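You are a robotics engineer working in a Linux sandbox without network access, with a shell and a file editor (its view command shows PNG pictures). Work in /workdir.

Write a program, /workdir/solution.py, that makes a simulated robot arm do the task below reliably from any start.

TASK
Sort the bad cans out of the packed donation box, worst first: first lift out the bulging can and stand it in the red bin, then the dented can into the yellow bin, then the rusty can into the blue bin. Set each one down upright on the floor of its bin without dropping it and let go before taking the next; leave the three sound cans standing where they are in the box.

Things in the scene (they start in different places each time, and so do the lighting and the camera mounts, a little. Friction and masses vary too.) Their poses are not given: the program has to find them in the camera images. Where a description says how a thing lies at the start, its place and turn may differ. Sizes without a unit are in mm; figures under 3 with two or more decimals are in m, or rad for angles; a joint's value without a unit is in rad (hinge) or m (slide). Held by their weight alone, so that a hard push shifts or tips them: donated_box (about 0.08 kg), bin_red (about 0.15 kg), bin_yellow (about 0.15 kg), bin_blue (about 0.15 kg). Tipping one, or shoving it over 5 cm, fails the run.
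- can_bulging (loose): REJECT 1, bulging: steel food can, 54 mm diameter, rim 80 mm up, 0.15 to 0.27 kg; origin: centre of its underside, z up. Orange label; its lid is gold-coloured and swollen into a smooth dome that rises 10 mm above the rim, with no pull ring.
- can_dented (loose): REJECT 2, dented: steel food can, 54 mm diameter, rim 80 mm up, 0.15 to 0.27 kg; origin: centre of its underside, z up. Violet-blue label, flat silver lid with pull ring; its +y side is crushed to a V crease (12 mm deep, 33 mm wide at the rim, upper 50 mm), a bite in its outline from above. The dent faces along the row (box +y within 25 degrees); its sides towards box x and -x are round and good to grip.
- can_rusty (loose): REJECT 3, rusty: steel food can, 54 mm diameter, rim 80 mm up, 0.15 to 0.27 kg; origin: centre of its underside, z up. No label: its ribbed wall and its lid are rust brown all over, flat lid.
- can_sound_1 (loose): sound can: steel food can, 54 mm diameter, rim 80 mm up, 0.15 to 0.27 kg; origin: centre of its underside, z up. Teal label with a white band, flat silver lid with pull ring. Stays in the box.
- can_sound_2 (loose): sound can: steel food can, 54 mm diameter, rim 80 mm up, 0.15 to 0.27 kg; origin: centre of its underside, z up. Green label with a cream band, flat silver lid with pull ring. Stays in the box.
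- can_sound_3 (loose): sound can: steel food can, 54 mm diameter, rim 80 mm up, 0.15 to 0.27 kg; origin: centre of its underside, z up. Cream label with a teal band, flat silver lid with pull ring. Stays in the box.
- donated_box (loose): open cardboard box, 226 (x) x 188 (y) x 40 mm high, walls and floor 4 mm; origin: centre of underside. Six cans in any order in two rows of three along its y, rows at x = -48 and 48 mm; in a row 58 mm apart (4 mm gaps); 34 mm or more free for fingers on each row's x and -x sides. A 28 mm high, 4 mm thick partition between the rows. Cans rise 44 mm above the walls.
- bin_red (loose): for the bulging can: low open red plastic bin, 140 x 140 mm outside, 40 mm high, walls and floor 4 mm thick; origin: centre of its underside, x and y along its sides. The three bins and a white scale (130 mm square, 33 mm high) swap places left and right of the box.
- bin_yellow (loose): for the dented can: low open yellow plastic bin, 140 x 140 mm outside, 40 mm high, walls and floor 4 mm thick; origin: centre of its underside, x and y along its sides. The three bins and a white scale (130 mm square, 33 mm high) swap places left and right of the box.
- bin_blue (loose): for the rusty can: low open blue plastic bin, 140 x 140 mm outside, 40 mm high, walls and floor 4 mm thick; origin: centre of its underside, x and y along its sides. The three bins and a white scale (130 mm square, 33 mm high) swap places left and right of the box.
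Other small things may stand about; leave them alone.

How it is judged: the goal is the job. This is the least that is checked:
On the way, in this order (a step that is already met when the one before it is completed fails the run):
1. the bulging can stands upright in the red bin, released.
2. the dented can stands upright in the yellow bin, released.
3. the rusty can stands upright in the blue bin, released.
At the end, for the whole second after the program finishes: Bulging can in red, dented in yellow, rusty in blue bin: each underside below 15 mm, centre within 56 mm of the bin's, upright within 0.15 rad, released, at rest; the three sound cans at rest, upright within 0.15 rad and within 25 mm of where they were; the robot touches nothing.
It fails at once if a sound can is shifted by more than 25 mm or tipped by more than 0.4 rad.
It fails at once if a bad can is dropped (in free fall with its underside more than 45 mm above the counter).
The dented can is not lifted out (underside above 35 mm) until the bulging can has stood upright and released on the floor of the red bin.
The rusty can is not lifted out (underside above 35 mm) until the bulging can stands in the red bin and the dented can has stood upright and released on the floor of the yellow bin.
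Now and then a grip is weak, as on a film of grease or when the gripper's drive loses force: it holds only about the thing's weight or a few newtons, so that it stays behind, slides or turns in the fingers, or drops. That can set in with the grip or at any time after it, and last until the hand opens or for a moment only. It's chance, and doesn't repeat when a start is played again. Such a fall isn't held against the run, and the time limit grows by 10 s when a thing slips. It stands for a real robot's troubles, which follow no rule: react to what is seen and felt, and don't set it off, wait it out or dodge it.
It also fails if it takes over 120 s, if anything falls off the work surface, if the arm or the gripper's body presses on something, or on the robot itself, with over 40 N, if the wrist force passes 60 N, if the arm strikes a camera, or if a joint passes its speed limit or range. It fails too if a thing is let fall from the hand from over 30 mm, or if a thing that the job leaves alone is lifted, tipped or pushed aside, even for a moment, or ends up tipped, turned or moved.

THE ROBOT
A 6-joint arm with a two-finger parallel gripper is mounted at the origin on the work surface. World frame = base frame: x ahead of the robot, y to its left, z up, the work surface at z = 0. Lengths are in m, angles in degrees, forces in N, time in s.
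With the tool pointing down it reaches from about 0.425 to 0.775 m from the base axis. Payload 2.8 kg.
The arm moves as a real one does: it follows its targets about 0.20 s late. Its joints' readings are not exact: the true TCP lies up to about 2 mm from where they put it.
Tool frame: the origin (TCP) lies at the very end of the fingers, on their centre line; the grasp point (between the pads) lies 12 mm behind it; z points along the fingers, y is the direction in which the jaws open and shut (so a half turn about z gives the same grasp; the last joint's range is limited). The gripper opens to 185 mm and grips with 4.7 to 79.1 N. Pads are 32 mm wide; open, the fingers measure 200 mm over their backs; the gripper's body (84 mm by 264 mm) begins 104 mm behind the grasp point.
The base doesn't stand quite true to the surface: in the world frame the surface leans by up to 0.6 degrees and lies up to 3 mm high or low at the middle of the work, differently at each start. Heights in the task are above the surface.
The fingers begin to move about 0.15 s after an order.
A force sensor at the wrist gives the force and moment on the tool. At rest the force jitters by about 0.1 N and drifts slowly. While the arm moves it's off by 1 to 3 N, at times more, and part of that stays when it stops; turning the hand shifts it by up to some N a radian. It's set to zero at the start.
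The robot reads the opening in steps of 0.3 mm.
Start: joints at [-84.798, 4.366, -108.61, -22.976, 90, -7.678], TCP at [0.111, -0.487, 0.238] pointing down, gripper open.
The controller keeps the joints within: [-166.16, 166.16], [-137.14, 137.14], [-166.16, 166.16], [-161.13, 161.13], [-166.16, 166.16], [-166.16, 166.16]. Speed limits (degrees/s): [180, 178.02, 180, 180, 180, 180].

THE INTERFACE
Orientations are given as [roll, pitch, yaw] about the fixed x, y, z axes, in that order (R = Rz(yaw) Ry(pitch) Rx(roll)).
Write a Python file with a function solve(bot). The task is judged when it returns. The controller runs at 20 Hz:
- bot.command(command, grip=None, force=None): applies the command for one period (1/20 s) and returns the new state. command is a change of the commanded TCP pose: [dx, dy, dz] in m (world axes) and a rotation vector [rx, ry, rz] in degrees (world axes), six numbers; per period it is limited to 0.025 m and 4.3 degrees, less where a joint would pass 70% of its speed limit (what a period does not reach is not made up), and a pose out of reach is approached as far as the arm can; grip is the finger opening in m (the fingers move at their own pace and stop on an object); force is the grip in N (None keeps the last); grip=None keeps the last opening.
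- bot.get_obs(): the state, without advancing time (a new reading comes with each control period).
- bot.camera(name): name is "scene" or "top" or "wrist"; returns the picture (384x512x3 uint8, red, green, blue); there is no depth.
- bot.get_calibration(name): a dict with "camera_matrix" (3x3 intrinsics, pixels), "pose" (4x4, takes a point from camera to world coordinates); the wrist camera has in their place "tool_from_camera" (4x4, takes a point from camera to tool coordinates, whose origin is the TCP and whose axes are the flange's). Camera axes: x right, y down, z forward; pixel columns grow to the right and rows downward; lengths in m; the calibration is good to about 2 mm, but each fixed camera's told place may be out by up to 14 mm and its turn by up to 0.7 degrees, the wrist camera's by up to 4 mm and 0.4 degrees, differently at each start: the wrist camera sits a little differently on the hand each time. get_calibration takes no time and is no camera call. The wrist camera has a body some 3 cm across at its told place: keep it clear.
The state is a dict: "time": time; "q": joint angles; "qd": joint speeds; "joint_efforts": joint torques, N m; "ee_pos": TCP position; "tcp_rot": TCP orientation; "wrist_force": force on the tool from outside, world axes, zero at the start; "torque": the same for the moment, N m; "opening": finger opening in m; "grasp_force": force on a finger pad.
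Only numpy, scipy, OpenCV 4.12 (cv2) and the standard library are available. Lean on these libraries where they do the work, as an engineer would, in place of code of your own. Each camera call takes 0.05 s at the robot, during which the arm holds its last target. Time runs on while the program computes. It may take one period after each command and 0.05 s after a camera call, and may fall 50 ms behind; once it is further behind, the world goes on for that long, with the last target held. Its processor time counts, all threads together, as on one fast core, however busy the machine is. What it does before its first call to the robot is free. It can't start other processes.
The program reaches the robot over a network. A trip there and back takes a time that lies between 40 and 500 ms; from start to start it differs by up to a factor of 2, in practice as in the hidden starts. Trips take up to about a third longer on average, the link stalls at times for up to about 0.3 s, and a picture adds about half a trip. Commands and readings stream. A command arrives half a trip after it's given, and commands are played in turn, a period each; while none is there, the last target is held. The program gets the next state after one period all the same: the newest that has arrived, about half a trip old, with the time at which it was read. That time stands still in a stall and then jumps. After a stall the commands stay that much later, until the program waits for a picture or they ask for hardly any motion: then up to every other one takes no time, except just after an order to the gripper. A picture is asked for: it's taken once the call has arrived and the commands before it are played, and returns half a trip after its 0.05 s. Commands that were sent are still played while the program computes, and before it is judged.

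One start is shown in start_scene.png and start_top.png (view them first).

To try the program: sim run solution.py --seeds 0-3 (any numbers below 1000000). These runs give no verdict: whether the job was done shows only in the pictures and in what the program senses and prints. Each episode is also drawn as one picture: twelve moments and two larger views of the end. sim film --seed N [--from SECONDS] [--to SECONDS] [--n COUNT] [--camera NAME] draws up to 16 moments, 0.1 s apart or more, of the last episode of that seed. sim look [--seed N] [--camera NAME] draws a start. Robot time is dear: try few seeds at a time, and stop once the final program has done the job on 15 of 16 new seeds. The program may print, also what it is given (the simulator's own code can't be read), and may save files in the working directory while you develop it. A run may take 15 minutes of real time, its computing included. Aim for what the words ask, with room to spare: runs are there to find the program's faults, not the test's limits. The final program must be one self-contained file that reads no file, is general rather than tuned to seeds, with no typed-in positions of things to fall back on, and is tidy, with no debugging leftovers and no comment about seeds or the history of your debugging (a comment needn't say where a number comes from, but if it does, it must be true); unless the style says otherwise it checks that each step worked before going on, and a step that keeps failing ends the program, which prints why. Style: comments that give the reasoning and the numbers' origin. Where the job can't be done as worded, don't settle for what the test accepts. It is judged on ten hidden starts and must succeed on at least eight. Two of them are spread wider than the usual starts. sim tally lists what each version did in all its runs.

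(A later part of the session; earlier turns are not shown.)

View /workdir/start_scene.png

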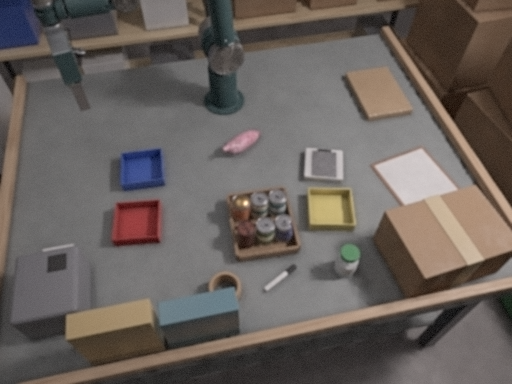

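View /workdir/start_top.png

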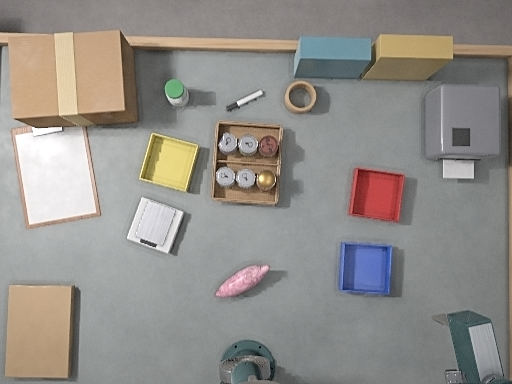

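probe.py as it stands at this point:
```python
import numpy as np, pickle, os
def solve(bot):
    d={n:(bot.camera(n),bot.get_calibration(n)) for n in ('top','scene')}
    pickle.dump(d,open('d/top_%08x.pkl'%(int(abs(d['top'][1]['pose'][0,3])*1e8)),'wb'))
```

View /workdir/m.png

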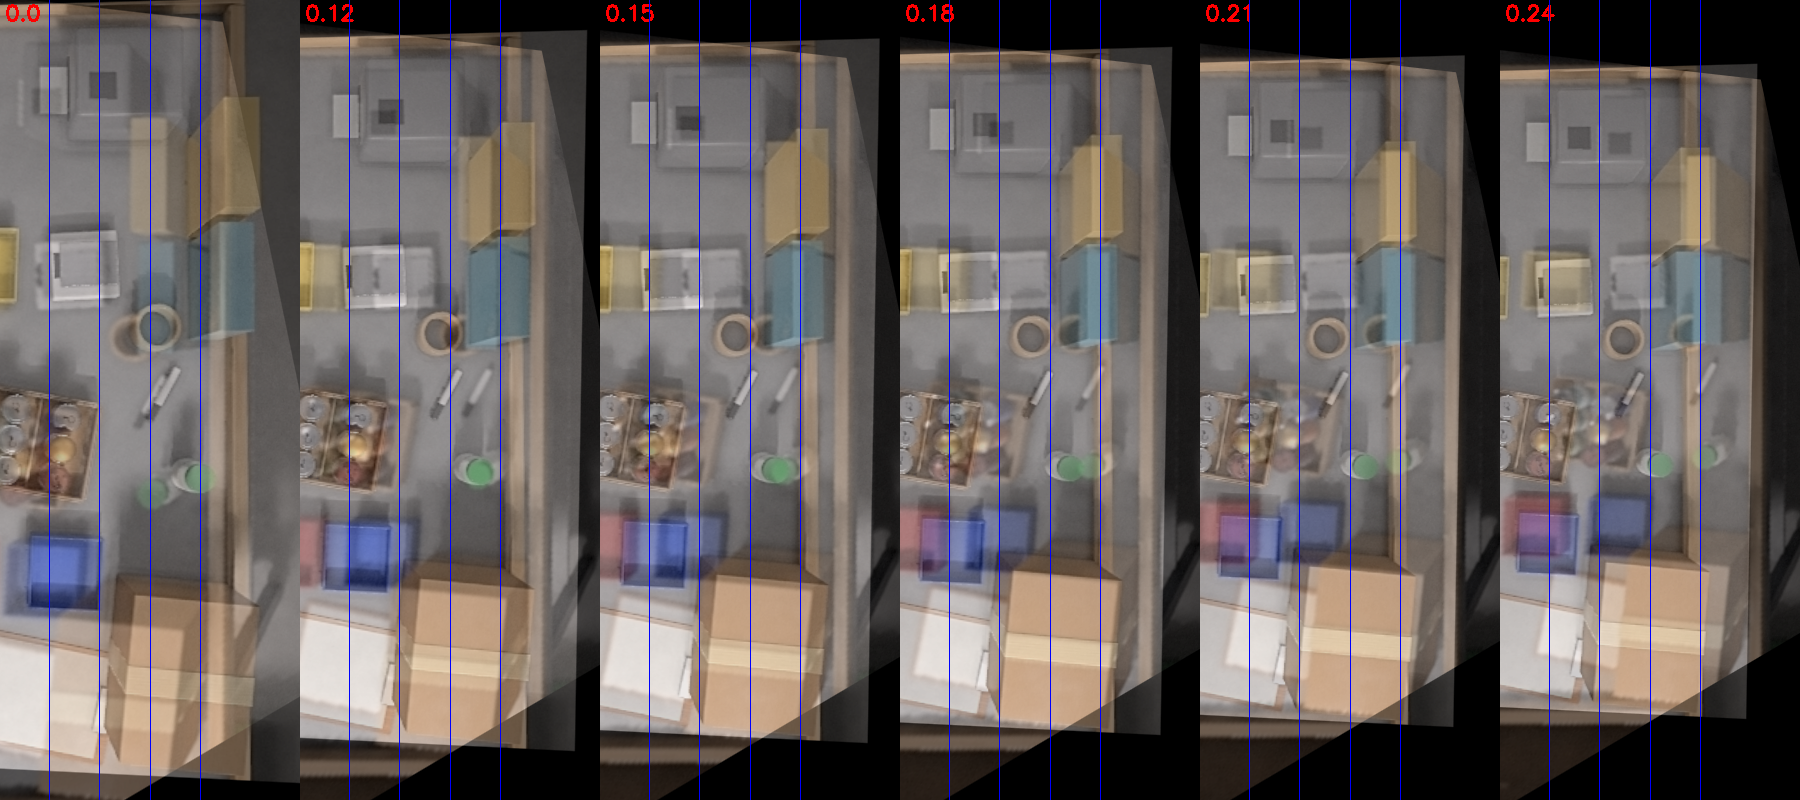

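```bash
cd /workdir; cat > base.py <<'E'
import numpy as np, cv2, pickle
from scipy.spatial.transform import Rotation as Rot
np.set_printoptions(precision=4,suppress=True,linewidth=200)
def down(yaw): return Rot.from_euler('xyz',[180,0,yaw],degrees=True)
def rect(im,K,T,z,c,half,res):
    A=np.array([[res,0,c[0]-half[0]],[0,res,c[1]-half[1]],[0,0,z],[0,0,1]])
    H=K@np.linalg.inv(T)[:3]@A
    return cv2.warpPerspective(im,H,(int(2*half[0]/res),int(2*half[1]/res)),flags=cv2.INTER_LINEAR|cv2.WARP_INVERSE_MAP)
def findbox(im,K,T):
    res=.004;c=(.55,0);half=(.4,.5)
    h=cv2.cvtColor(rect(im,K,T,.04,c,half,res),cv2.COLOR_RGB2HSV)
    m=((h[...,0]>=7)&(h[...,0]<=19)&(h[...,1]>55)).astype(np.float32)
    g=np.arange(-42,43)*res;X,Y=np.meshgrid(g,g);best=(-9,)
    for a in range(-45,46,3):
        ca,sa=np.cos(np.radians(a)),np.sin(np.radians(a))
        u,v=abs(ca*X+sa*Y),abs(-sa*X+ca*Y)
        ins=(u<.113)&(v<.094); card=ins&(abs(u-.048)>.03); out=(u<.133)&(v<.114)&~ins
        r=cv2.filter2D(m,-1,(card/card.sum()-out/out.sum()).astype(np.float32),borderType=cv2.BORDER_CONSTANT)
        _,s,_,l=cv2.minMaxLoc(r)
        if s>best[0]: best=(s,np.array(l)*res+np.array(c)-half,a)
    return best
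class Arm:
    def __init__(s,bot):
        s.bot=bot;s.o=bot.get_obs();s.p=np.array(s.o['ee_pos']);s.R=Rot.from_euler('xyz',s.o['tcp_rot'],degrees=True);s.log=[]
    def step(s,p=None,R=None,**k):
        p=s.p if p is None else p;R=s.R if R is None else R
        s.o=s.bot.command(np.r_[p-s.p,(R*s.R.inv()).as_rotvec(degrees=True)],**k);s.p,s.R=np.array(p),R;s.log.append((s.p,s.o))
    def move(s,p,R=None,v=.25,w=50):
        R=s.R if R is None else R
        p0,R0=s.p,s.R;d=np.array(p)-p0;r=(R*R0.inv()).as_rotvec()
        L=np.linalg.norm(d)
        n=int(20*max(1.5*L/v/1.2,1.5*np.degrees(np.linalg.norm(r))/w,np.sqrt(6*L/1.0)))+1
        for i in range(1,n+1):
            u=i/n;u=u*u*(3-2*u);s.step(p0+u*d,Rot.from_rotvec(u*r)*R0)
    def settle(s):
        for i in range(40):
            s.step()
            if np.linalg.norm(s.o['ee_pos']-s.p)<.003 and abs(s.o['qd']).max()<.5: break
        print('settle',i,s.o['time'],(s.o['ee_pos']-s.p)*1e3,s.o['q'],s.o['tcp_rot'])
    def wrist(s):
        im=s.bot.camera('wrist');o=s.bot.get_obs();c=s.bot.get_calibration('wrist')
        T=np.eye(4);T[:3,:3]=Rot.from_euler('xyz',o['tcp_rot'],degrees=True).as_matrix();T[:3,3]=o['ee_pos']
        return im,c['camera_matrix'],T@c['tool_from_camera'],T
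E
cp base.py probe.py; cat >> probe.py <<'E'
def solve(bot):
    a=Arm(bot);c=bot.get_calibration('top');im=bot.camera('top')
    sc,b,yaw=findbox(im,c['camera_matrix'],c['pose']);print(sc,b,yaw)
    a.move([.42,-.33,.24],down(-85));V=[]
    for dy,z,off in((-90,.19,.04),(-90,.13,.02),(0,.19,.04)):
        R=down(yaw+dy)
        a.move(np.r_[b,z]-R.apply([off,0,0]),R);a.settle();V.append(a.wrist())
    pickle.dump((b,yaw,V),open('d/w_%08x.pkl'%(int(abs(c['pose'][0,3])*1e8)),'wb'))
E
python3 -c "
from base import *
import glob
for f in glob.glob('d/top*'):
    im,c=pickle.load(open(f,'rb'))['top'];print(findbox(im,c['camera_matrix'],c['pose']))"
time sim run probe.py --seeds 0-5
python3 -c "
from base import *
import glob
cv2.imwrite('m.png',np.vstack([np.hstack([v[0] for v in pickle.load(open(f,'rb'))[2]]) for f in sorted(glob.glob('d/w_*'))[:4]])[...,::-1])"
```

View /workdir/m.png

```text
(0.8661496639251709, array([0.466, 0.064]), 18)
(0.763865053653717, array([0.834, 0.404]), 0)
(0.7951619625091553, array([0.834, 0.404]), 0)
(0.8067800998687744, array([0.542, 0.084]), 3)
(0.8786176443099976, array([ 0.634, -0.044]), 0)
(0.8766300678253174, array([0.566, 0.1  ]), 6)
(0.8188159465789795, array([0.578, 0.088]), 12)
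(0.8040873408317566, array([ 0.582, -0.004]), 0)
(0.7901061773300171, array([0.834, 0.404]), 0)
(0.7506951689720154, array([ 0.658, -0.012]), 3)
(0.8993422389030457, array([0.47 , 0.084]), 3)
(0.8943034410476685, array([0.65 , 0.048]), 0)
seed 0: stopped at 9.17 s: the force at the wrist passed 60 N (9.17 s)
  peaks (forces smoothed over 0.04 s; joint_speed as a share of its limit): {'wrist_N': 60.68, 'joint_speed': 0.66}
  printed:
    0.7951619625091553 [0.834 0.404] 0
    settle 39 8.3083 [-77.4687 -48.5627 -22.2465] [ 23.1227  74.8383   0.005   11.0324  89.9508 113.0211] [-176.1748    1.5704  -89.8478]
seed 1: ran (11.21 s)
  peaks (forces smoothed over 0.04 s; joint_speed as a share of its limit): {'wrist_N': 1.39, 'joint_speed': 0.28}
  printed:
    0.7506951689720154 [ 0.658 -0.012] 3
    settle 10 4.6583 [-0.1604 -1.0356  0.9758] [ -3.445   30.4436 -82.1858 -22.6444  89.8862  83.5867] [-179.9978   -0.1148  -87.0317]
    settle 11 6.1417 [ 0.3426 -0.2193  1.5523] [ -5.1091  34.9505 -87.9916 -33.0016  89.8845  81.8822] [-179.9574   -0.1228  -86.9914]
    settle 10 9.6167 [ 0.1931 -0.6493  0.6506] [ -7.5579  24.9451 -91.5338 -26.6029  89.9758 -10.5285] [179.9535  -0.1175   2.9707]
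seed 2: stopped at 9.14 s: the force at the wrist passed 60 N (9.14 s)
  peaks (forces smoothed over 0.04 s; joint_speed as a share of its limit): {'wrist_N': 61.0, 'joint_speed': 0.66}
  printed:
    0.7847538590431213 [0.834 0.404] 0
    settle 39 8.2917 [-77.4728 -48.5543 -22.1773] [ 23.1237  74.8336   0.006   11.0346  89.9496 113.017 ] [-176.171     1.5704  -89.8427]
seed 3: ran (11.17 s)
  peaks (forces smoothed over 0.04 s; joint_speed as a share of its limit): {'wrist_N': 1.43, 'joint_speed': 0.28}
  printed:
    0.8766300678253174 [0.566 0.1  ] 6
    settle 8 4.8167 [-0.0249 -1.1863  1.0367] [   7.2855   19.3696 -100.0458  -29.4306   89.8796   91.3159] [-179.982    -0.1201  -84.0304]
    settle 10 6.2 [ 0.302  -0.1391  1.5358] [   5.3901   24.6895 -106.6292  -41.36     89.8774   89.3767] [-179.96     -0.123   -83.9867]
    settle 10 9.6667 [ 0.18   -0.5959  0.7118] [   3.0968   13.1997 -109.0316  -32.3549   89.9644   -2.8697] [179.9582  -0.1216   5.9665]
seed 4: ran (10.6 s)
  peaks (forces smoothed over 0.04 s; joint_speed as a share of its limit): {'wrist_N': 1.32, 'joint_speed': 0.28}
  printed:
    0.8786176443099976 [ 0.634 -0.044] 0
    settle 8 4.3333 [-0.2573 -1.1689  1.0191] [ -6.4722  27.1615 -87.7263 -24.9058  89.8935  83.5556] [-179.9941   -0.1079  -90.0278]
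    settle 10 5.7167 [ 0.361  -0.2589  1.5728] [ -8.1745  32.0022 -93.5153 -35.5782  89.8703  81.8135] [-179.9584   -0.1371  -89.9882]
    settle 9 9.0917 [ 0.174  -0.5732  0.6402] [-10.7237  21.762  -96.5824 -28.4672  89.9887 -10.6928] [179.9661  -0.1187  -0.0309]
seed 5: ran (11.65 s)
  peaks (forces smoothed over 0.04 s; joint_speed as a share of its limit): {'wrist_N': 1.47, 'joint_speed': 0.28}
  printed:
    0.8067800998687744 [0.542 0.084] 3
    settle 11 4.9333 [-0.1397 -1.0573  0.9012] [   5.9463   15.8731 -105.1544  -31.0127   89.8953   92.9822] [179.9907  -0.1053 -87.0359]
    settle 12 6.5167 [ 0.4073 -0.1402  1.4709] [   3.9477   21.5238 -112.039   -43.6217   89.8967   90.9395] [-179.9394   -0.1024  -86.9919]
    settle 10 10.0167 [ 0.1939 -0.9063  0.6493] [   1.6716    9.4565 -113.9313  -33.5048   89.8964   -1.2873] [179.8938  -0.1146   2.959 ]
seed 0 drawn, picture: /workdir/pics/film_19_0.png
seed 1 drawn, picture: /workdir/pics/film_19_1.png
seed 2 drawn, picture: /workdir/pics/film_19_2.png
seed 3 drawn, picture: /workdir/pics/film_19_3.png
seed 4 drawn, picture: /workdir/pics/film_19_4.png
seed 5 drawn, picture: /workdir/pics/film_19_5.png
6 run

real	0m17.613s
user	0m0.019s
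sys	0m0.015s
```

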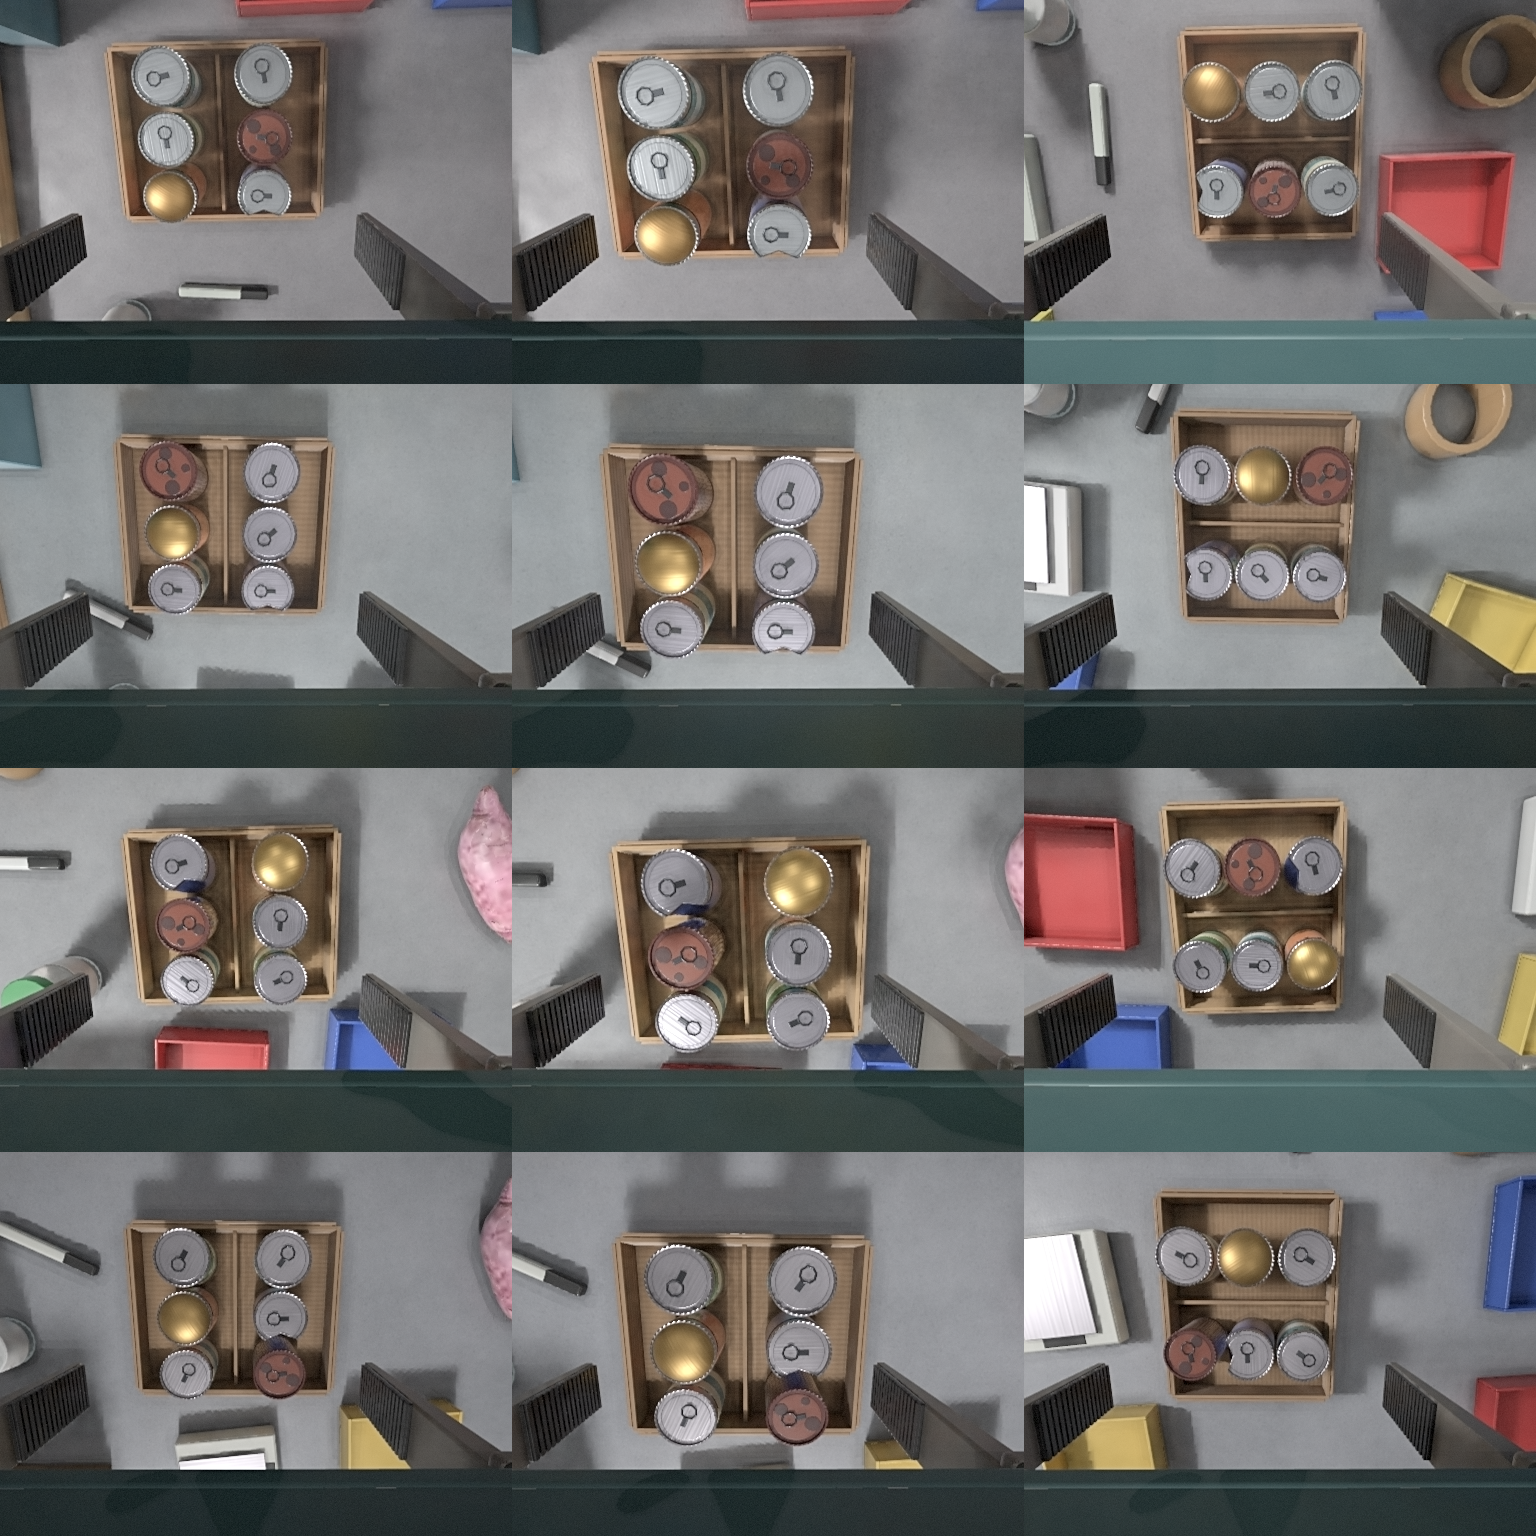

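```bash
cd /workdir; cat > t3.py <<'E'
from base import *
import glob,time
def rimmap(pl,res):
    f=cv2.GaussianBlur(np.sqrt(pl.astype(np.float32)),(0,0),0.8)
    gx,gy=cv2.Sobel(f,-1,1,0,scale=1/8),cv2.Sobel(f,-1,0,1,scale=1/8)
    xx,yy,xy=(gx*gx).mean(2),(gy*gy).mean(2),(gx*gy).mean(2)
    n=xx+yy+.15**2
    g=np.arange(-32,33)*res;X,Y=np.meshgrid(g,g);r=np.hypot(X,Y);t=np.arctan2(Y,X)
    w=np.exp(-.5*((r-.0265)/.001)**2);w/=w.sum()
    return cv2.filter2D((xx-yy)/n,-1,w*np.cos(2*t))+cv2.filter2D(2*xy/n,-1,w*np.sin(2*t))
O=[]
for f in sorted(glob.glob('d/w_*')):
    b,yaw,V=pickle.load(open(f,'rb'));row=[];P=[]
    for im,K,T,_ in V:
        t=time.time();pl=rect(im,K,T,.084,b,(.15,.15),.001);s=rimmap(pl,.001);t=time.time()-t
        s0=s.copy();pk=[]
        for k in range(8):
            _,v,_,l=cv2.minMaxLoc(s);pk.append((round(v,2),l));cv2.circle(s,l,25,-1,-1)
            if k<6: cv2.circle(pl,l,27,(0,255,0),1)
        print([p[0] for p in pk],sorted([p[1] for p in pk[:6]],key=lambda l:(l[0]>150,l[1])),round(t,3))
        row+=[pl,np.dstack([np.clip(s0*300,0,255).astype(np.uint8)]*3)]
    O.append(np.hstack(row))
cv2.imwrite('m.png',np.vstack(O)[...,::-1])
E
python3 t3.py
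```

View /workdir/m.png

```text
[0.82, 0.74, 0.72, 0.68, 0.62, 0.48, 0.22, 0.21] [(126, 74), (122, 131), (118, 189), (221, 79), (217, 138), (214, 194)] 0.024
[0.81, 0.75, 0.7, 0.67, 0.59, 0.43, 0.3, 0.27] [(126, 72), (122, 128), (117, 188), (220, 79), (216, 137), (214, 194)] 0.022
[0.69, 0.66, 0.66, 0.65, 0.65, 0.64, 0.28, 0.28] [(119, 72), (121, 132), (111, 190), (215, 81), (210, 138), (208, 196)] 0.021
[0.76, 0.73, 0.72, 0.68, 0.61, 0.61, 0.34, 0.29] [(113, 87), (115, 145), (116, 201), (210, 85), (209, 144), (212, 199)] 0.02
[0.76, 0.71, 0.68, 0.66, 0.6, 0.57, 0.35, 0.33] [(113, 87), (114, 144), (115, 201), (210, 84), (208, 143), (211, 199)] 0.021
[0.77, 0.75, 0.68, 0.67, 0.65, 0.61, 0.37, 0.28] [(112, 88), (114, 146), (115, 202), (209, 86), (209, 145), (211, 200)] 0.021
[0.73, 0.72, 0.65, 0.63, 0.6, 0.55, 0.3, 0.3] [(110, 91), (105, 146), (100, 204), (204, 96), (197, 154), (194, 208)] 0.02
[0.75, 0.67, 0.66, 0.61, 0.59, 0.58, 0.29, 0.28] [(108, 90), (105, 143), (100, 204), (204, 94), (200, 153), (195, 211)] 0.021
[0.72, 0.71, 0.71, 0.68, 0.62, 0.6, 0.37, 0.37] [(111, 92), (106, 148), (103, 207), (205, 100), (202, 156), (198, 214)] 0.021
[0.77, 0.71, 0.7, 0.67, 0.63, 0.51, 0.31, 0.29] [(107, 99), (102, 155), (97, 213), (203, 108), (198, 167), (194, 223)] 0.021
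[0.83, 0.77, 0.66, 0.63, 0.55, 0.46, 0.29, 0.28] [(107, 98), (102, 154), (96, 212), (204, 106), (195, 164), (193, 223)] 0.021
[0.76, 0.71, 0.66, 0.65, 0.63, 0.56, 0.37, 0.29] [(105, 99), (101, 156), (95, 214), (202, 108), (196, 167), (190, 223)] 0.022
```

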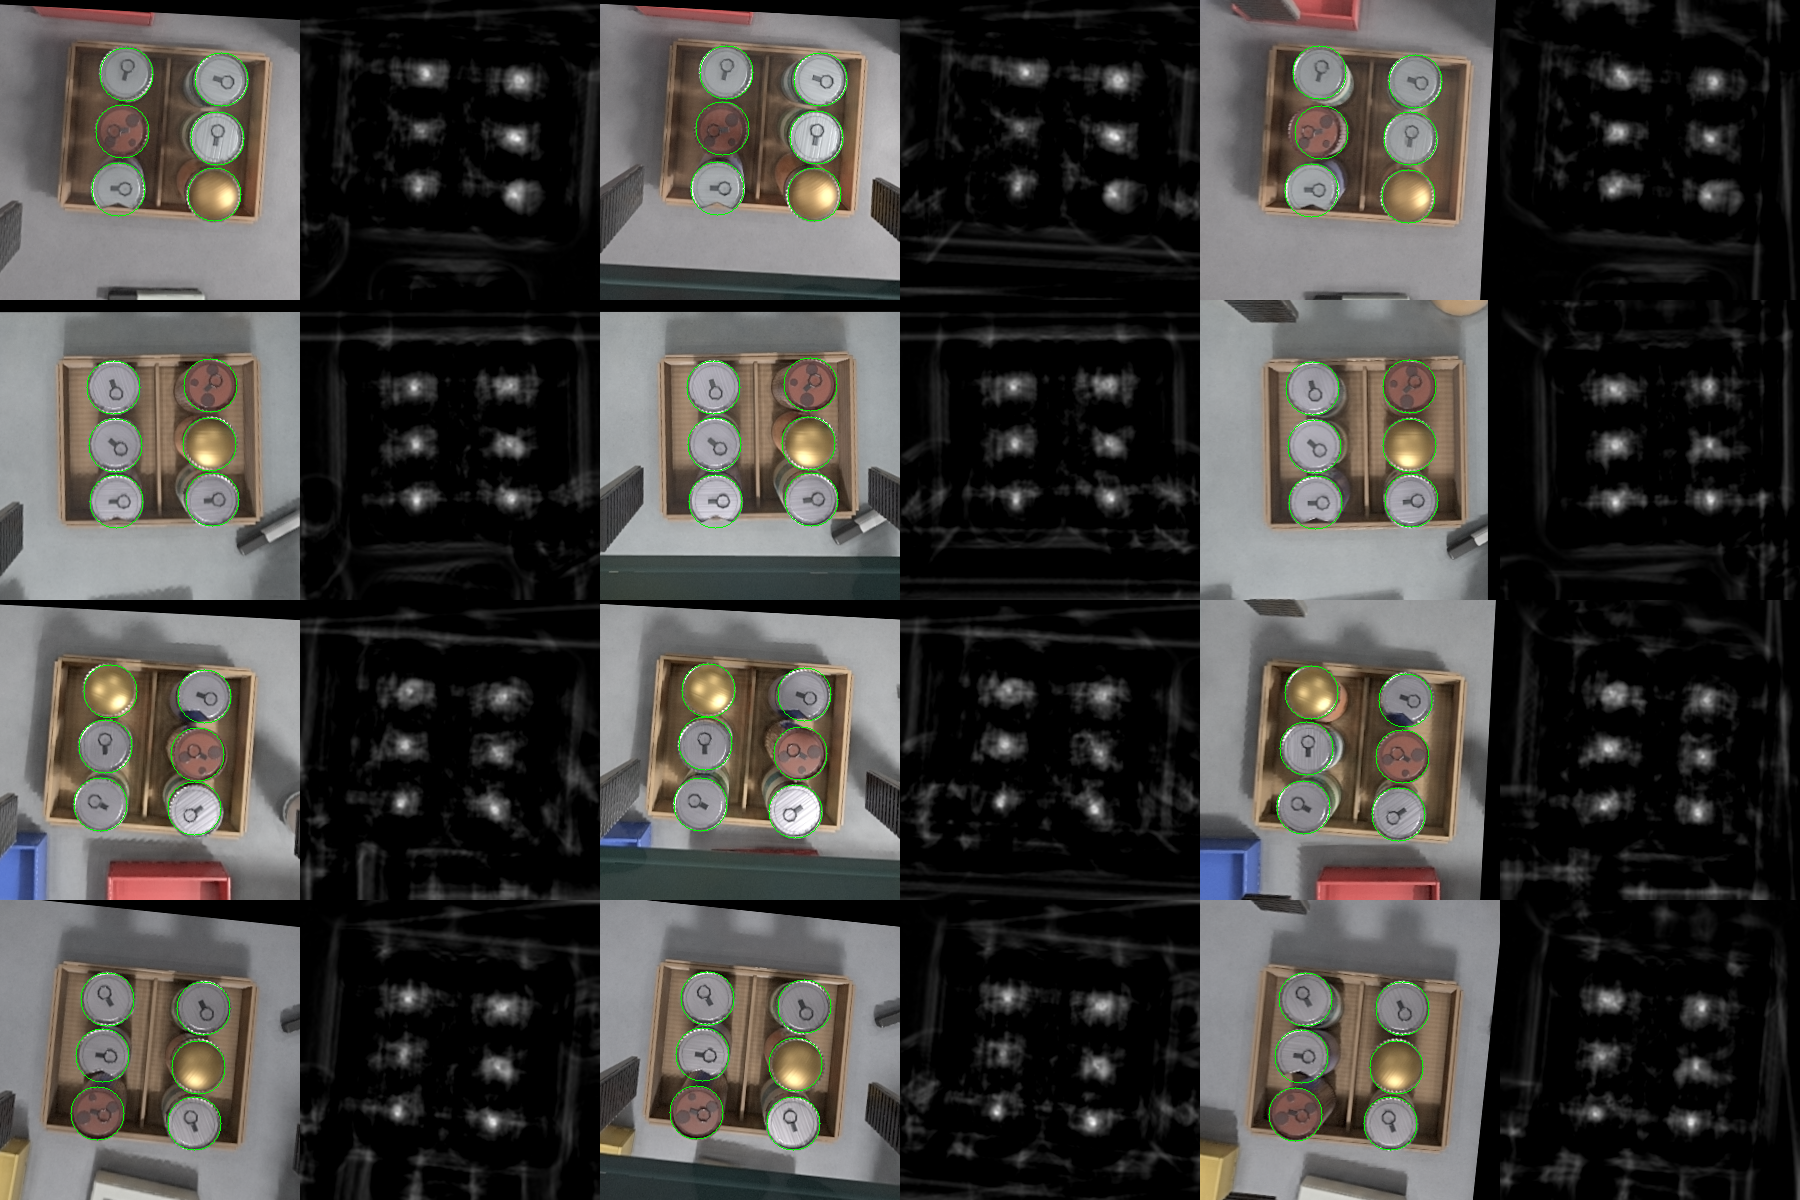

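```bash
cd /workdir; cat > solution.py <<'E'
import cv2
import numpy as np
from scipy.spatial.transform import Rotation

CAN_RADIUS = 0.027
CAN_HEIGHT = 0.080
FLOOR = 0.004
RIM_Z = FLOOR + CAN_HEIGHT
WALL_Z = 0.040
SLOTS = np.array([(x, y) for x in (-0.048, 0.048) for y in (-0.058, 0.0, 0.058)])
JOBS = (("bulging", "red"), ("dented", "yellow"), ("rusty", "blue"))
BIN_HUES = {"red": (170, 186), "yellow": (18, 36), "blue": (105, 125)}
GRIP_Z = 0.042
HOVER_Z = 0.120
CARRY_Z = GRIP_Z + 0.100
SURVEY_Z = 0.19
JAW_OPEN = 0.082
GRIP_FORCE = 40.0
RATE = 20


class Failure(Exception):
    pass


def turn(deg):
    c, s = np.cos(np.radians(deg)), np.sin(np.radians(deg))
    return np.array([[c, -s], [s, c]])


def azimuth(p):
    return np.degrees(np.arctan2(p[1], p[0]))


class Plan:
    def __init__(self, view, z, centre, half, res):
        image, K, pose = view
        self.res = res
        self.origin = np.asarray(centre[:2]) - half
        to_world = np.array([[res, 0, self.origin[0]], [0, res, self.origin[1]], [0, 0, z], [0, 0, 1]])
        size = np.round(2 * np.broadcast_to(half, 2) / res).astype(int) + 1
        self.rgb = cv2.warpPerspective(image, K @ np.linalg.inv(pose)[:3] @ to_world, tuple(size),
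                                       flags=cv2.INTER_LINEAR | cv2.WARP_INVERSE_MAP)
        self.hsv = cv2.cvtColor(self.rgb, cv2.COLOR_RGB2HSV)

    def world(self, pixel):
        return self.origin + np.asarray(pixel) * self.res

    def sample(self, layer, points):
        px = ((np.asarray(points) - self.origin) / self.res).astype(np.float32)
        return cv2.remap(layer, px[..., 0], px[..., 1], cv2.INTER_LINEAR)

    def mask(self, hues, saturation):
        hue = (self.hsv[..., 0].astype(int) - hues[0]) % 180
        return ((hue <= hues[1] - hues[0]) & (self.hsv[..., 1] > saturation)).astype(np.uint8)

    def rims(self):
        smooth = cv2.GaussianBlur(np.sqrt(self.rgb.astype(np.float32)), (0, 0), 0.8)
        gx, gy = cv2.Sobel(smooth, -1, 1, 0, scale=1 / 8), cv2.Sobel(smooth, -1, 0, 1, scale=1 / 8)
        xx, yy, xy = (gx * gx).mean(2), (gy * gy).mean(2), (gx * gy).mean(2)
        norm = xx + yy + 0.25 ** 2
        n = int(0.032 / self.res)
        x, y = np.meshgrid(*[np.arange(-n, n + 1) * self.res] * 2)
        ring = np.exp(-0.5 * ((np.hypot(x, y) - 0.0262) / max(0.001, self.res / 2)) ** 2)
        ring /= ring.sum()
        angle = 2 * np.arctan2(y, x)
        return (cv2.filter2D((xx - yy) / norm, -1, ring * np.cos(angle))
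                + cv2.filter2D(2 * xy / norm, -1, ring * np.sin(angle)))

    def peak(self, score, near, radius):
        allowed = np.zeros(score.shape, np.uint8)
        cv2.circle(allowed, tuple(np.round((near - self.origin) / self.res).astype(int)), int(radius / self.res), 1, -1)
        _, best, _, (u, v) = cv2.minMaxLoc(score, allowed)
        top = np.clip(cv2.getRectSubPix(score, (5, 5), (u, v)) - 0.85 * best, 0, None)
        m = cv2.moments(top)
        shift = np.array([m["m10"], m["m01"]]) / m["m00"] - 2 if m["m00"] > 0 else 0
        return self.world(np.array([u, v]) + shift), best


def polar(radii, degrees):
    a = np.radians(degrees)
    return np.asarray(radii)[:, None, None] * np.stack([np.cos(a), np.sin(a)], -1)


def match_slots(plan, score, yaws):
    n = int(0.005 / plan.res)
    spread = cv2.GaussianBlur(score, (0, 0), 0.002 / plan.res)
    best = (-np.inf,)
    for yaw in yaws:
        total = sum(cv2.warpAffine(spread, np.c_[np.eye(2), -d], spread.shape[::-1])
                    for d in SLOTS @ turn(yaw).T / plan.res) / len(SLOTS)
        _, value, _, pixel = cv2.minMaxLoc(total)
        if value > best[0]:
            best = (value, plan.world(pixel), yaw)
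    return best


def find_box(view):
    plan = Plan(view, WALL_Z, (0.55, 0), np.array([0.4, 0.5]), 0.004)
    card = plan.mask((7, 19), 55).astype(np.float32)
    grid = np.stack(np.meshgrid(*[np.arange(-42, 43) * plan.res] * 2), -1)
    best = (-np.inf,)
    for yaw in range(-48, 49, 6):
        u, v = np.moveaxis(np.abs(grid @ turn(yaw)), -1, 0)
        inside = (u < 0.113) & (v < 0.094)
        rows = inside & (np.abs(u - 0.048) < 0.028)
        bare = inside & ~rows
        around = (u < 0.133) & (v < 0.114) & ~inside
        kernel = bare / bare.sum() - 0.7 * around / around.sum() - 0.7 * rows / rows.sum()
        _, value, _, pixel = cv2.minMaxLoc(cv2.filter2D(card, -1, kernel, borderType=cv2.BORDER_CONSTANT))
        if value > best[0]:
            best = (value, plan.world(pixel), yaw)
    plan = Plan(view, RIM_Z, best[1], 0.13, 0.002)
    value, centre, yaw = match_slots(plan, plan.rims(), best[2] + np.arange(-10, 11, 2))
    print("box", best, value, centre, yaw)
    if value < 0.1:
        raise Failure("the top camera shows no box of six cans")
    return centre, yaw


def find_bin(view, colour):
    plan = Plan(view, WALL_Z, (0.5, 0), np.array([0.45, 0.65]), 0.0025)
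    mask = cv2.morphologyEx(plan.mask(BIN_HUES[colour], 85), cv2.MORPH_CLOSE, np.ones((3, 3), np.uint8))
    mask = cv2.morphologyEx(mask, cv2.MORPH_OPEN, np.ones((7, 7), np.uint8))
    found = []
    for contour in cv2.findContours(mask, cv2.RETR_EXTERNAL, cv2.CHAIN_APPROX_SIMPLE)[0]:
        centre, sides, _ = cv2.minAreaRect(contour)
        misfit = np.abs(np.array(sides) * plan.res - 0.142).sum() + abs(np.sqrt(cv2.contourArea(contour)) * plan.res - 0.142)
        found.append((misfit, *plan.world(centre)))
    print(colour, np.round(sorted(found)[:2], 3).tolist())
    if not found or min(found)[0] > 0.05:
        raise Failure(f"the top camera shows no {colour} bin")
    return np.array(min(found)[1:])


def lid_colour(plan, centre):
    return np.median(plan.sample(plan.rgb, centre + polar([0.008, 0.012, 0.016, 0.020], np.arange(0, 360, 10))).reshape(-1, 3), 0)


def lid_kind(plan, centre):
    r, g, b = lid_colour(plan, centre) + 1.0
    if (r - b) / r < 0.17:
        return "silver"
    return "bulging" if (g - b) / (r - b) > 0.42 else "rusty"


def dent_score(plan, centre, yaw):
    lid = lid_colour(plan, centre) + 1.0
    best = 0.0
    for direction in np.r_[np.arange(55, 126, 7), np.arange(-125, -54, 7)] + yaw:
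        bite = plan.sample(plan.rgb, centre + polar([0.020, 0.0215, 0.023, 0.0245], direction + np.arange(-12, 13, 4))).reshape(-1, 3) + 1.0
        ratio = np.log(bite / lid)
        blue = ratio[:, 2] - ratio[:, :2].mean(1)
        best = max(best, np.median(np.abs(blue) + 0.25 * np.abs(ratio.mean(1))))
    return best


def survey_cans(view, centre, yaw):
    plan = Plan(view, RIM_Z, centre, 0.16, 0.001)
    score = plan.rims()
    value, centre, yaw = match_slots(plan, score, yaw + np.arange(-6, 7, 2))
    peaks = [plan.peak(score, p, 0.008) for p in centre + SLOTS @ turn(yaw).T]
    cans = np.array([p for p, _ in peaks])
    kinds = [lid_kind(plan, p) for p in cans]
    dents = np.array([dent_score(plan, p, yaw) if k == "silver" else 0 for p, k in zip(cans, kinds)])
    print("survey", value, centre, yaw, np.round([s for _, s in peaks], 2), kinds, dents.round(2))
    second, first = np.sort(dents)[-2:]
    if kinds.count("bulging") != 1 or kinds.count("rusty") != 1 or first < 1.5 * second:
        return None
    kinds[int(dents.argmax())] = "dented"
    along = cans[2] - cans[0] + cans[5] - cans[3]
    across = (cans[3:] - cans[:3]).sum(0)
    return cans, kinds, azimuth(across + turn(-90) @ along)


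class Arm:
    def __init__(self, bot):
        self.bot = bot
        self.state = bot.get_obs()
        self.pos = np.array(self.state["ee_pos"], float)
        self.yaw = self.state["tcp_rot"][2]
        self.rot = Rotation.from_euler("xyz", self.state["tcp_rot"], degrees=True)

    def step(self, pos=None, yaw=None, **gripper):
        pos = self.pos if pos is None else np.array(pos, float)
        self.yaw = self.yaw if yaw is None else yaw
        rot = Rotation.from_euler("xyz", [180, 0, self.yaw], degrees=True)
        self.state = self.bot.command(np.r_[pos - self.pos, (rot * self.rot.inv()).as_rotvec(degrees=True)], **gripper)
        self.pos, self.rot = pos, rot

    def move(self, xy=None, z=None, yaw=None, speed=0.3, accel=1.0):
        xy = self.pos[:2] if xy is None else xy
        start = np.array([np.hypot(*self.pos[:2]), azimuth(self.pos), self.pos[2], self.yaw])
        goal = np.array([np.hypot(*xy), azimuth(xy), self.pos[2] if z is None else z, self.yaw if yaw is None else yaw])
        d = goal - start
        length = np.linalg.norm([d[0], np.radians(d[1]) * max(start[0], goal[0]), d[2]])
        n = int(RATE * max(1.5 * length / speed, 1.5 * abs(d[3]) / 80, np.sqrt(6 * length / accel))) + 1
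        for u in np.arange(1, n + 1) / n:
            r, az, height, heading = start + d * u * u * (3 - 2 * u)
            self.step(np.r_[turn(az) @ [r, 0], height], heading)

    def settle(self):
        for _ in range(3 * RATE):
            self.step()
            if np.linalg.norm(self.state["ee_pos"] - self.pos) < 0.004 and np.abs(self.state["qd"]).max() < 0.6:
                return
        raise Failure("the arm did not reach its target")

    def look(self):
        self.settle()
        image = self.bot.camera("wrist")
        self.state = self.bot.get_obs()
        calibration = self.bot.get_calibration("wrist")
        tool = np.eye(4)
        tool[:3, :3] = Rotation.from_euler("xyz", self.state["tcp_rot"], degrees=True).as_matrix()
        tool[:3, 3] = self.state["ee_pos"]
        return image, calibration["camera_matrix"], tool @ calibration["tool_from_camera"]

    def grip(self):
        self.step(grip=0.0, force=GRIP_FORCE)
        recent = []
        for _ in range(3 * RATE):
            self.step()
            recent.append(self.state["opening"])
            if len(recent) > 4 and recent[-1] < JAW_OPEN - 0.01 and np.ptp(recent[-4:]) < 0.0005:
                break
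        return abs(self.state["opening"] - 2 * CAN_RADIUS) < 0.006

    def release(self):
        self.step(grip=JAW_OPEN)
        for _ in range(3 * RATE):
            self.step()
            if abs(self.state["opening"] - JAW_OPEN) < 0.003:
                return
        raise Failure("the gripper does not open")

    def touch_down(self, lowest):
        self.settle()
        rest = self.state["wrist_force"][2]
        while self.pos[2] > lowest:
            self.step(self.pos - [0, 0, 0.008 / RATE])
            if self.state["wrist_force"][2] - rest > 4.0:
                return True
        return False


def lid_in_hand(arm):
    view = arm.look()
    tcp = arm.state["ee_pos"]
    plan = Plan(view, tcp[2] + RIM_Z - GRIP_Z, tcp, 0.06, 0.001)
    centre, score = plan.peak(plan.rims(), tcp[:2], 0.025)
    offset = (centre - tcp[:2]) @ turn(arm.yaw)
    print(f"  hand t={arm.state['time']:.1f}", (offset * 1e3).round(1), round(score, 2), round(arm.state["opening"], 4), round(arm.state["grasp_force"], 1), arm.state["wrist_force"].round(1))
    return offset, score


def solve(bot):
    arm = Arm(bot)
    c = bot.get_calibration("top")
    top = (bot.camera("top"), c["camera_matrix"], c["pose"])
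    box, yaw = find_box(top)
    bins = {colour: find_bin(top, colour) for _, colour in JOBS}
    arm.move(box + turn(yaw) @ [0, -0.02], SURVEY_Z, yaw + 90, speed=0.4)
    cans, kinds, yaw = survey_cans(arm.look(), box, yaw)
    shift = cans.mean(0) - box
    print("shift", shift)
    arm.step(grip=JAW_OPEN)
    for kind, colour in JOBS:
        xy = cans[kinds.index(kind)]
        arm.move(xy, CARRY_Z, yaw + 90)
        arm.move(z=HOVER_Z)
        plan = Plan(arm.look(), RIM_Z, xy, 0.06, 0.001)
        seen, score = plan.peak(plan.rims(), xy, 0.012)
        print(kind, (seen - xy).round(4), score)
        arm.move(seen)
        arm.move(z=GRIP_Z, speed=0.12)
        arm.settle()
        print("  grip", arm.grip())
        lid_in_hand(arm)
        arm.move(z=GRIP_Z + 0.015, speed=0.1)
        lid_in_hand(arm)
        arm.move(z=CARRY_Z, speed=0.15)
        lid_in_hand(arm)
        goal = bins[colour] + shift
        arm.move(goal, yaw=azimuth(goal))
        arm.move(z=GRIP_Z + 0.045)
        lid_in_hand(arm)
        arm.move(z=GRIP_Z + 0.009)
        print("  touch", arm.touch_down(GRIP_Z - 0.012), arm.pos[2], arm.state["ee_pos"][2])
        arm.release()
        arm.move(z=CARRY_Z)
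        plan = Plan(arm.look(), RIM_Z, goal, 0.09, 0.001)
        seen, score = plan.peak(plan.rims(), goal, 0.05)
        print("  placed", (seen - goal).round(4), score, lid_kind(plan, seen))
E
cat > wrap.txt <<'E'

_solve = solve
class _Rec:
    def __init__(s, b): s.b=b; s.log=[]; s.pics=[]
    def command(s, c, **k):
        o=s.b.command(c, **k); s.log.append((np.array(c),k,o)); return o
    def get_obs(s): return s.b.get_obs()
    def get_calibration(s,n): return s.b.get_calibration(n)
    def camera(s,n):
        im=s.b.camera(n); s.pics.append((n,im,s.b.get_calibration(n),s.b.get_obs())); return im
def solve(bot):
    import pickle
    r=_Rec(bot); name='d/r_%08x.pkl'%int(abs(bot.get_calibration('top')['pose'][0,3])*1e8); print(name)
    try: _solve(r)
    finally: pickle.dump((r.log,r.pics),open(name,'wb'))
E
cat > run.sh <<'E'
cat ${2:-solution.py} wrap.txt > dev.py; sim run dev.py --seeds $1
E
python3 -c "
from solution import *
import glob,pickle,time
for f in glob.glob('d/top*'):
    im,c=pickle.load(open(f,'rb'))['top'];v=(im,c['camera_matrix'],c['pose']);t=time.time();find_box(v);[find_bin(v,k) for k in BIN_HUES];print(time.time()-t)
for f in glob.glob('d/w_*'):
    b,yaw,V=pickle.load(open(f,'rb'))
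    for v in V: survey_cans(v[:3],b,yaw)
"
```

```text
box (0.6342136263847351, array([0.466, 0.064]), 18) 0.5727313160896301 [0.468 0.062] 18
red [[0.006, 0.473, -0.293], [0.355, 0.448, -0.006]]
yellow [[0.008, 0.366, 0.319], [0.163, 0.904, -0.461]]
blue [[0.012, 0.562, 0.336]]
0.06862807273864746
box (0.5315753221511841, array([0.618, 0.048]), 18) 0.5376222729682922 [0.614 0.05 ] 18
red [[0.006, 0.433, -0.279], [0.308, 0.555, 0.093]]
yellow [[0.007, 0.663, -0.258], [0.17, 0.905, -0.451]]
blue [[0.009, 0.391, 0.313]]
0.06064772605895996
box (0.5738887190818787, array([0.638, 0.084]), 12) 0.48500871658325195 [0.634 0.084] 10
red [[0.01, 0.367, 0.313], [0.305, 0.7, 0.039]]
yellow [[0.016, 0.408, -0.295], [0.17, 0.908, -0.462]]
blue [[0.009, 0.55, 0.327]]
0.059119462966918945
box (0.5729876756668091, array([0.542, 0.084]), 0) 0.493426114320755 [0.542 0.086] 4
red [[0.006, 0.566, 0.301], [0.316, 0.591, 0.094]]
yellow [[0.007, 0.43, -0.312], [0.147, 0.897, -0.461]]
blue [[0.009, 0.344, 0.266]]
0.057920217514038086
box (0.606367290019989, array([ 0.638, -0.044]), 0) 0.549016535282135 [ 0.636 -0.044] -2
red [[0.01, 0.289, -0.296], [0.306, 0.69, -0.106]]
yellow [[0.006, 0.486, -0.32], [0.141, 0.899, -0.455]]
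blue [[0.008, 0.428, 0.265]]
0.055373191833496094
box (0.6487875580787659, array([0.566, 0.1  ]), 6) 0.5241373181343079 [0.564 0.1  ] 6
red [[0.006, 0.435, -0.284], [0.31, 0.514, 0.159]]
yellow [[0.007, 0.332, 0.266], [0.203, 0.916, -0.484]]
blue [[0.007, 0.663, -0.246]]
0.05553913116455078
box (0.5998920202255249, array([0.578, 0.088]), 12) 0.5300050377845764 [0.578 0.086] 12
red [[0.008, 0.395, 0.267], [0.301, 0.532, 0.08]]
yellow [[0.014, 0.407, -0.289], [0.173, 0.905, -0.471]]
blue [[0.008, 0.61, -0.297]]
0.056102752685546875
box (0.5704302787780762, array([ 0.582, -0.004]), 0) 0.5402980446815491 [ 0.582 -0.002] 2
red [[0.004, 0.604, -0.31], [0.312, 0.541, -0.062]]
yellow [[0.007, 0.527, 0.258], [0.129, 0.897, -0.464]]
blue [[0.01, 0.39, -0.367]]
0.05593585968017578
box (0.5396092534065247, array([0.566, 0.084]), 12) 0.513738214969635 [0.562 0.082] 10
red [[0.007, 0.418, 0.332], [0.295, 0.606, 0.151]]
yellow [[0.003, 0.459, -0.269], [0.187, 0.91, -0.464]]
blue [[0.006, 0.624, 0.333]]
0.055155277252197266
box (0.5294830203056335, array([ 0.662, -0.012]), 6) 0.6492874026298523 [ 0.658 -0.012] 4
red [[0.009, 0.582, -0.216], [0.323, 0.612, -0.02]]
yellow [[0.007, 0.337, 0.348], [0.14, 0.893, -0.434]]
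blue [[0.01, 0.364, -0.236]]
0.05798816680908203
box (0.6652097702026367, array([0.47 , 0.084]), 6) 0.5350235104560852 [0.47  0.082] 4
red [[0.008, 0.405, -0.255], [0.312, 0.525, 0.029]]
yellow [[0.011, 0.608, 0.337], [0.176, 0.908, -0.46]]
blue [[0.014, 0.402, 0.32]]
0.0569612979888916
box (0.6444229483604431, array([0.65 , 0.048]), 0) 0.4898371398448944 [0.65  0.048] -2
red [[0.011, 0.361, -0.245], [0.311, 0.702, 0.049]]
yellow [[0.01, 0.608, -0.263], [0.158, 0.904, -0.451]]
blue [[0.013, 0.371, 0.319]]
0.05657458305358887
survey 0.4644205570220947 [0.544 0.083] 5 [0.54 0.58 0.65 0.6  0.49 0.7 ] ['bulging', 'silver', 'silver', 'silver', 'rusty', 'silver'] [0.   0.06 0.02 0.7  0.   0.07]
survey 0.47841349244117737 [0.544 0.082] 5 [0.51 0.6  0.61 0.56 0.54 0.72] ['bulging', 'silver', 'silver', 'silver', 'rusty', 'silver'] [0.   0.11 0.03 0.65 0.   0.06]
survey 0.475332111120224 [0.547 0.086] 5 [0.52 0.68 0.66 0.53 0.61 0.67] ['bulging', 'silver', 'silver', 'silver', 'rusty', 'silver'] [0.   0.05 0.04 0.78 0.   0.05]
survey 0.48445236682891846 [ 0.677 -0.028] 3 [0.65 0.38 0.54 0.61 0.74 0.67] ['silver', 'rusty', 'silver', 'silver', 'silver', 'bulging'] [0.06 0.   0.27 0.05 0.05 0.  ]
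survey 0.4717860221862793 [ 0.676 -0.029] 5 [0.68 0.34 0.55 0.61 0.76 0.66] ['silver', 'rusty', 'silver', 'silver', 'silver', 'bulging'] [0.04 0.   0.12 0.04 0.04 0.  ]
survey 0.4632984697818756 [ 0.671 -0.027] 3 [0.6  0.56 0.59 0.59 0.61 0.58] ['silver', 'rusty', 'silver', 'silver', 'silver', 'bulging'] [0.05 0.   0.33 0.04 0.04 0.  ]
survey 0.47329387068748474 [ 0.647 -0.051] 0 [0.65 0.59 0.72 0.53 0.54 0.68] ['silver', 'silver', 'silver', 'rusty', 'bulging', 'silver'] [0.05 0.06 0.33 0.   0.   0.05]
survey 0.4683244228363037 [ 0.646 -0.052] -2 [0.64 0.6  0.64 0.5  0.54 0.73] ['silver', 'silver', 'silver', 'rusty', 'bulging', 'silver'] [0.05 0.06 0.08 0.   0.   0.06]
survey 0.4894659221172333 [ 0.646 -0.05 ] 0 [0.61 0.61 0.71 0.53 0.6  0.72] ['silver', 'silver', 'silver', 'rusty', 'bulging', 'silver'] [0.05 0.04 0.35 0.   0.   0.06]
survey 0.480432391166687 [0.566 0.11 ] 6 [0.63 0.48 0.64 0.6  0.57 0.73] ['silver', 'silver', 'rusty', 'silver', 'bulging', 'silver'] [0.08 0.31 0.   0.09 0.   0.06]
survey 0.4800301492214203 [0.566 0.109] 6 [0.59 0.44 0.73 0.57 0.5  0.79] ['silver', 'silver', 'rusty', 'silver', 'bulging', 'silver'] [0.06 0.48 0.   0.05 0.   0.05]
survey 0.47398367524147034 [0.564 0.11 ] 6 [0.55 0.48 0.59 0.63 0.6  0.73] ['silver', 'silver', 'rusty', 'silver', 'bulging', 'silver'] [0.06 0.59 0.   0.07 0.   0.05]
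```

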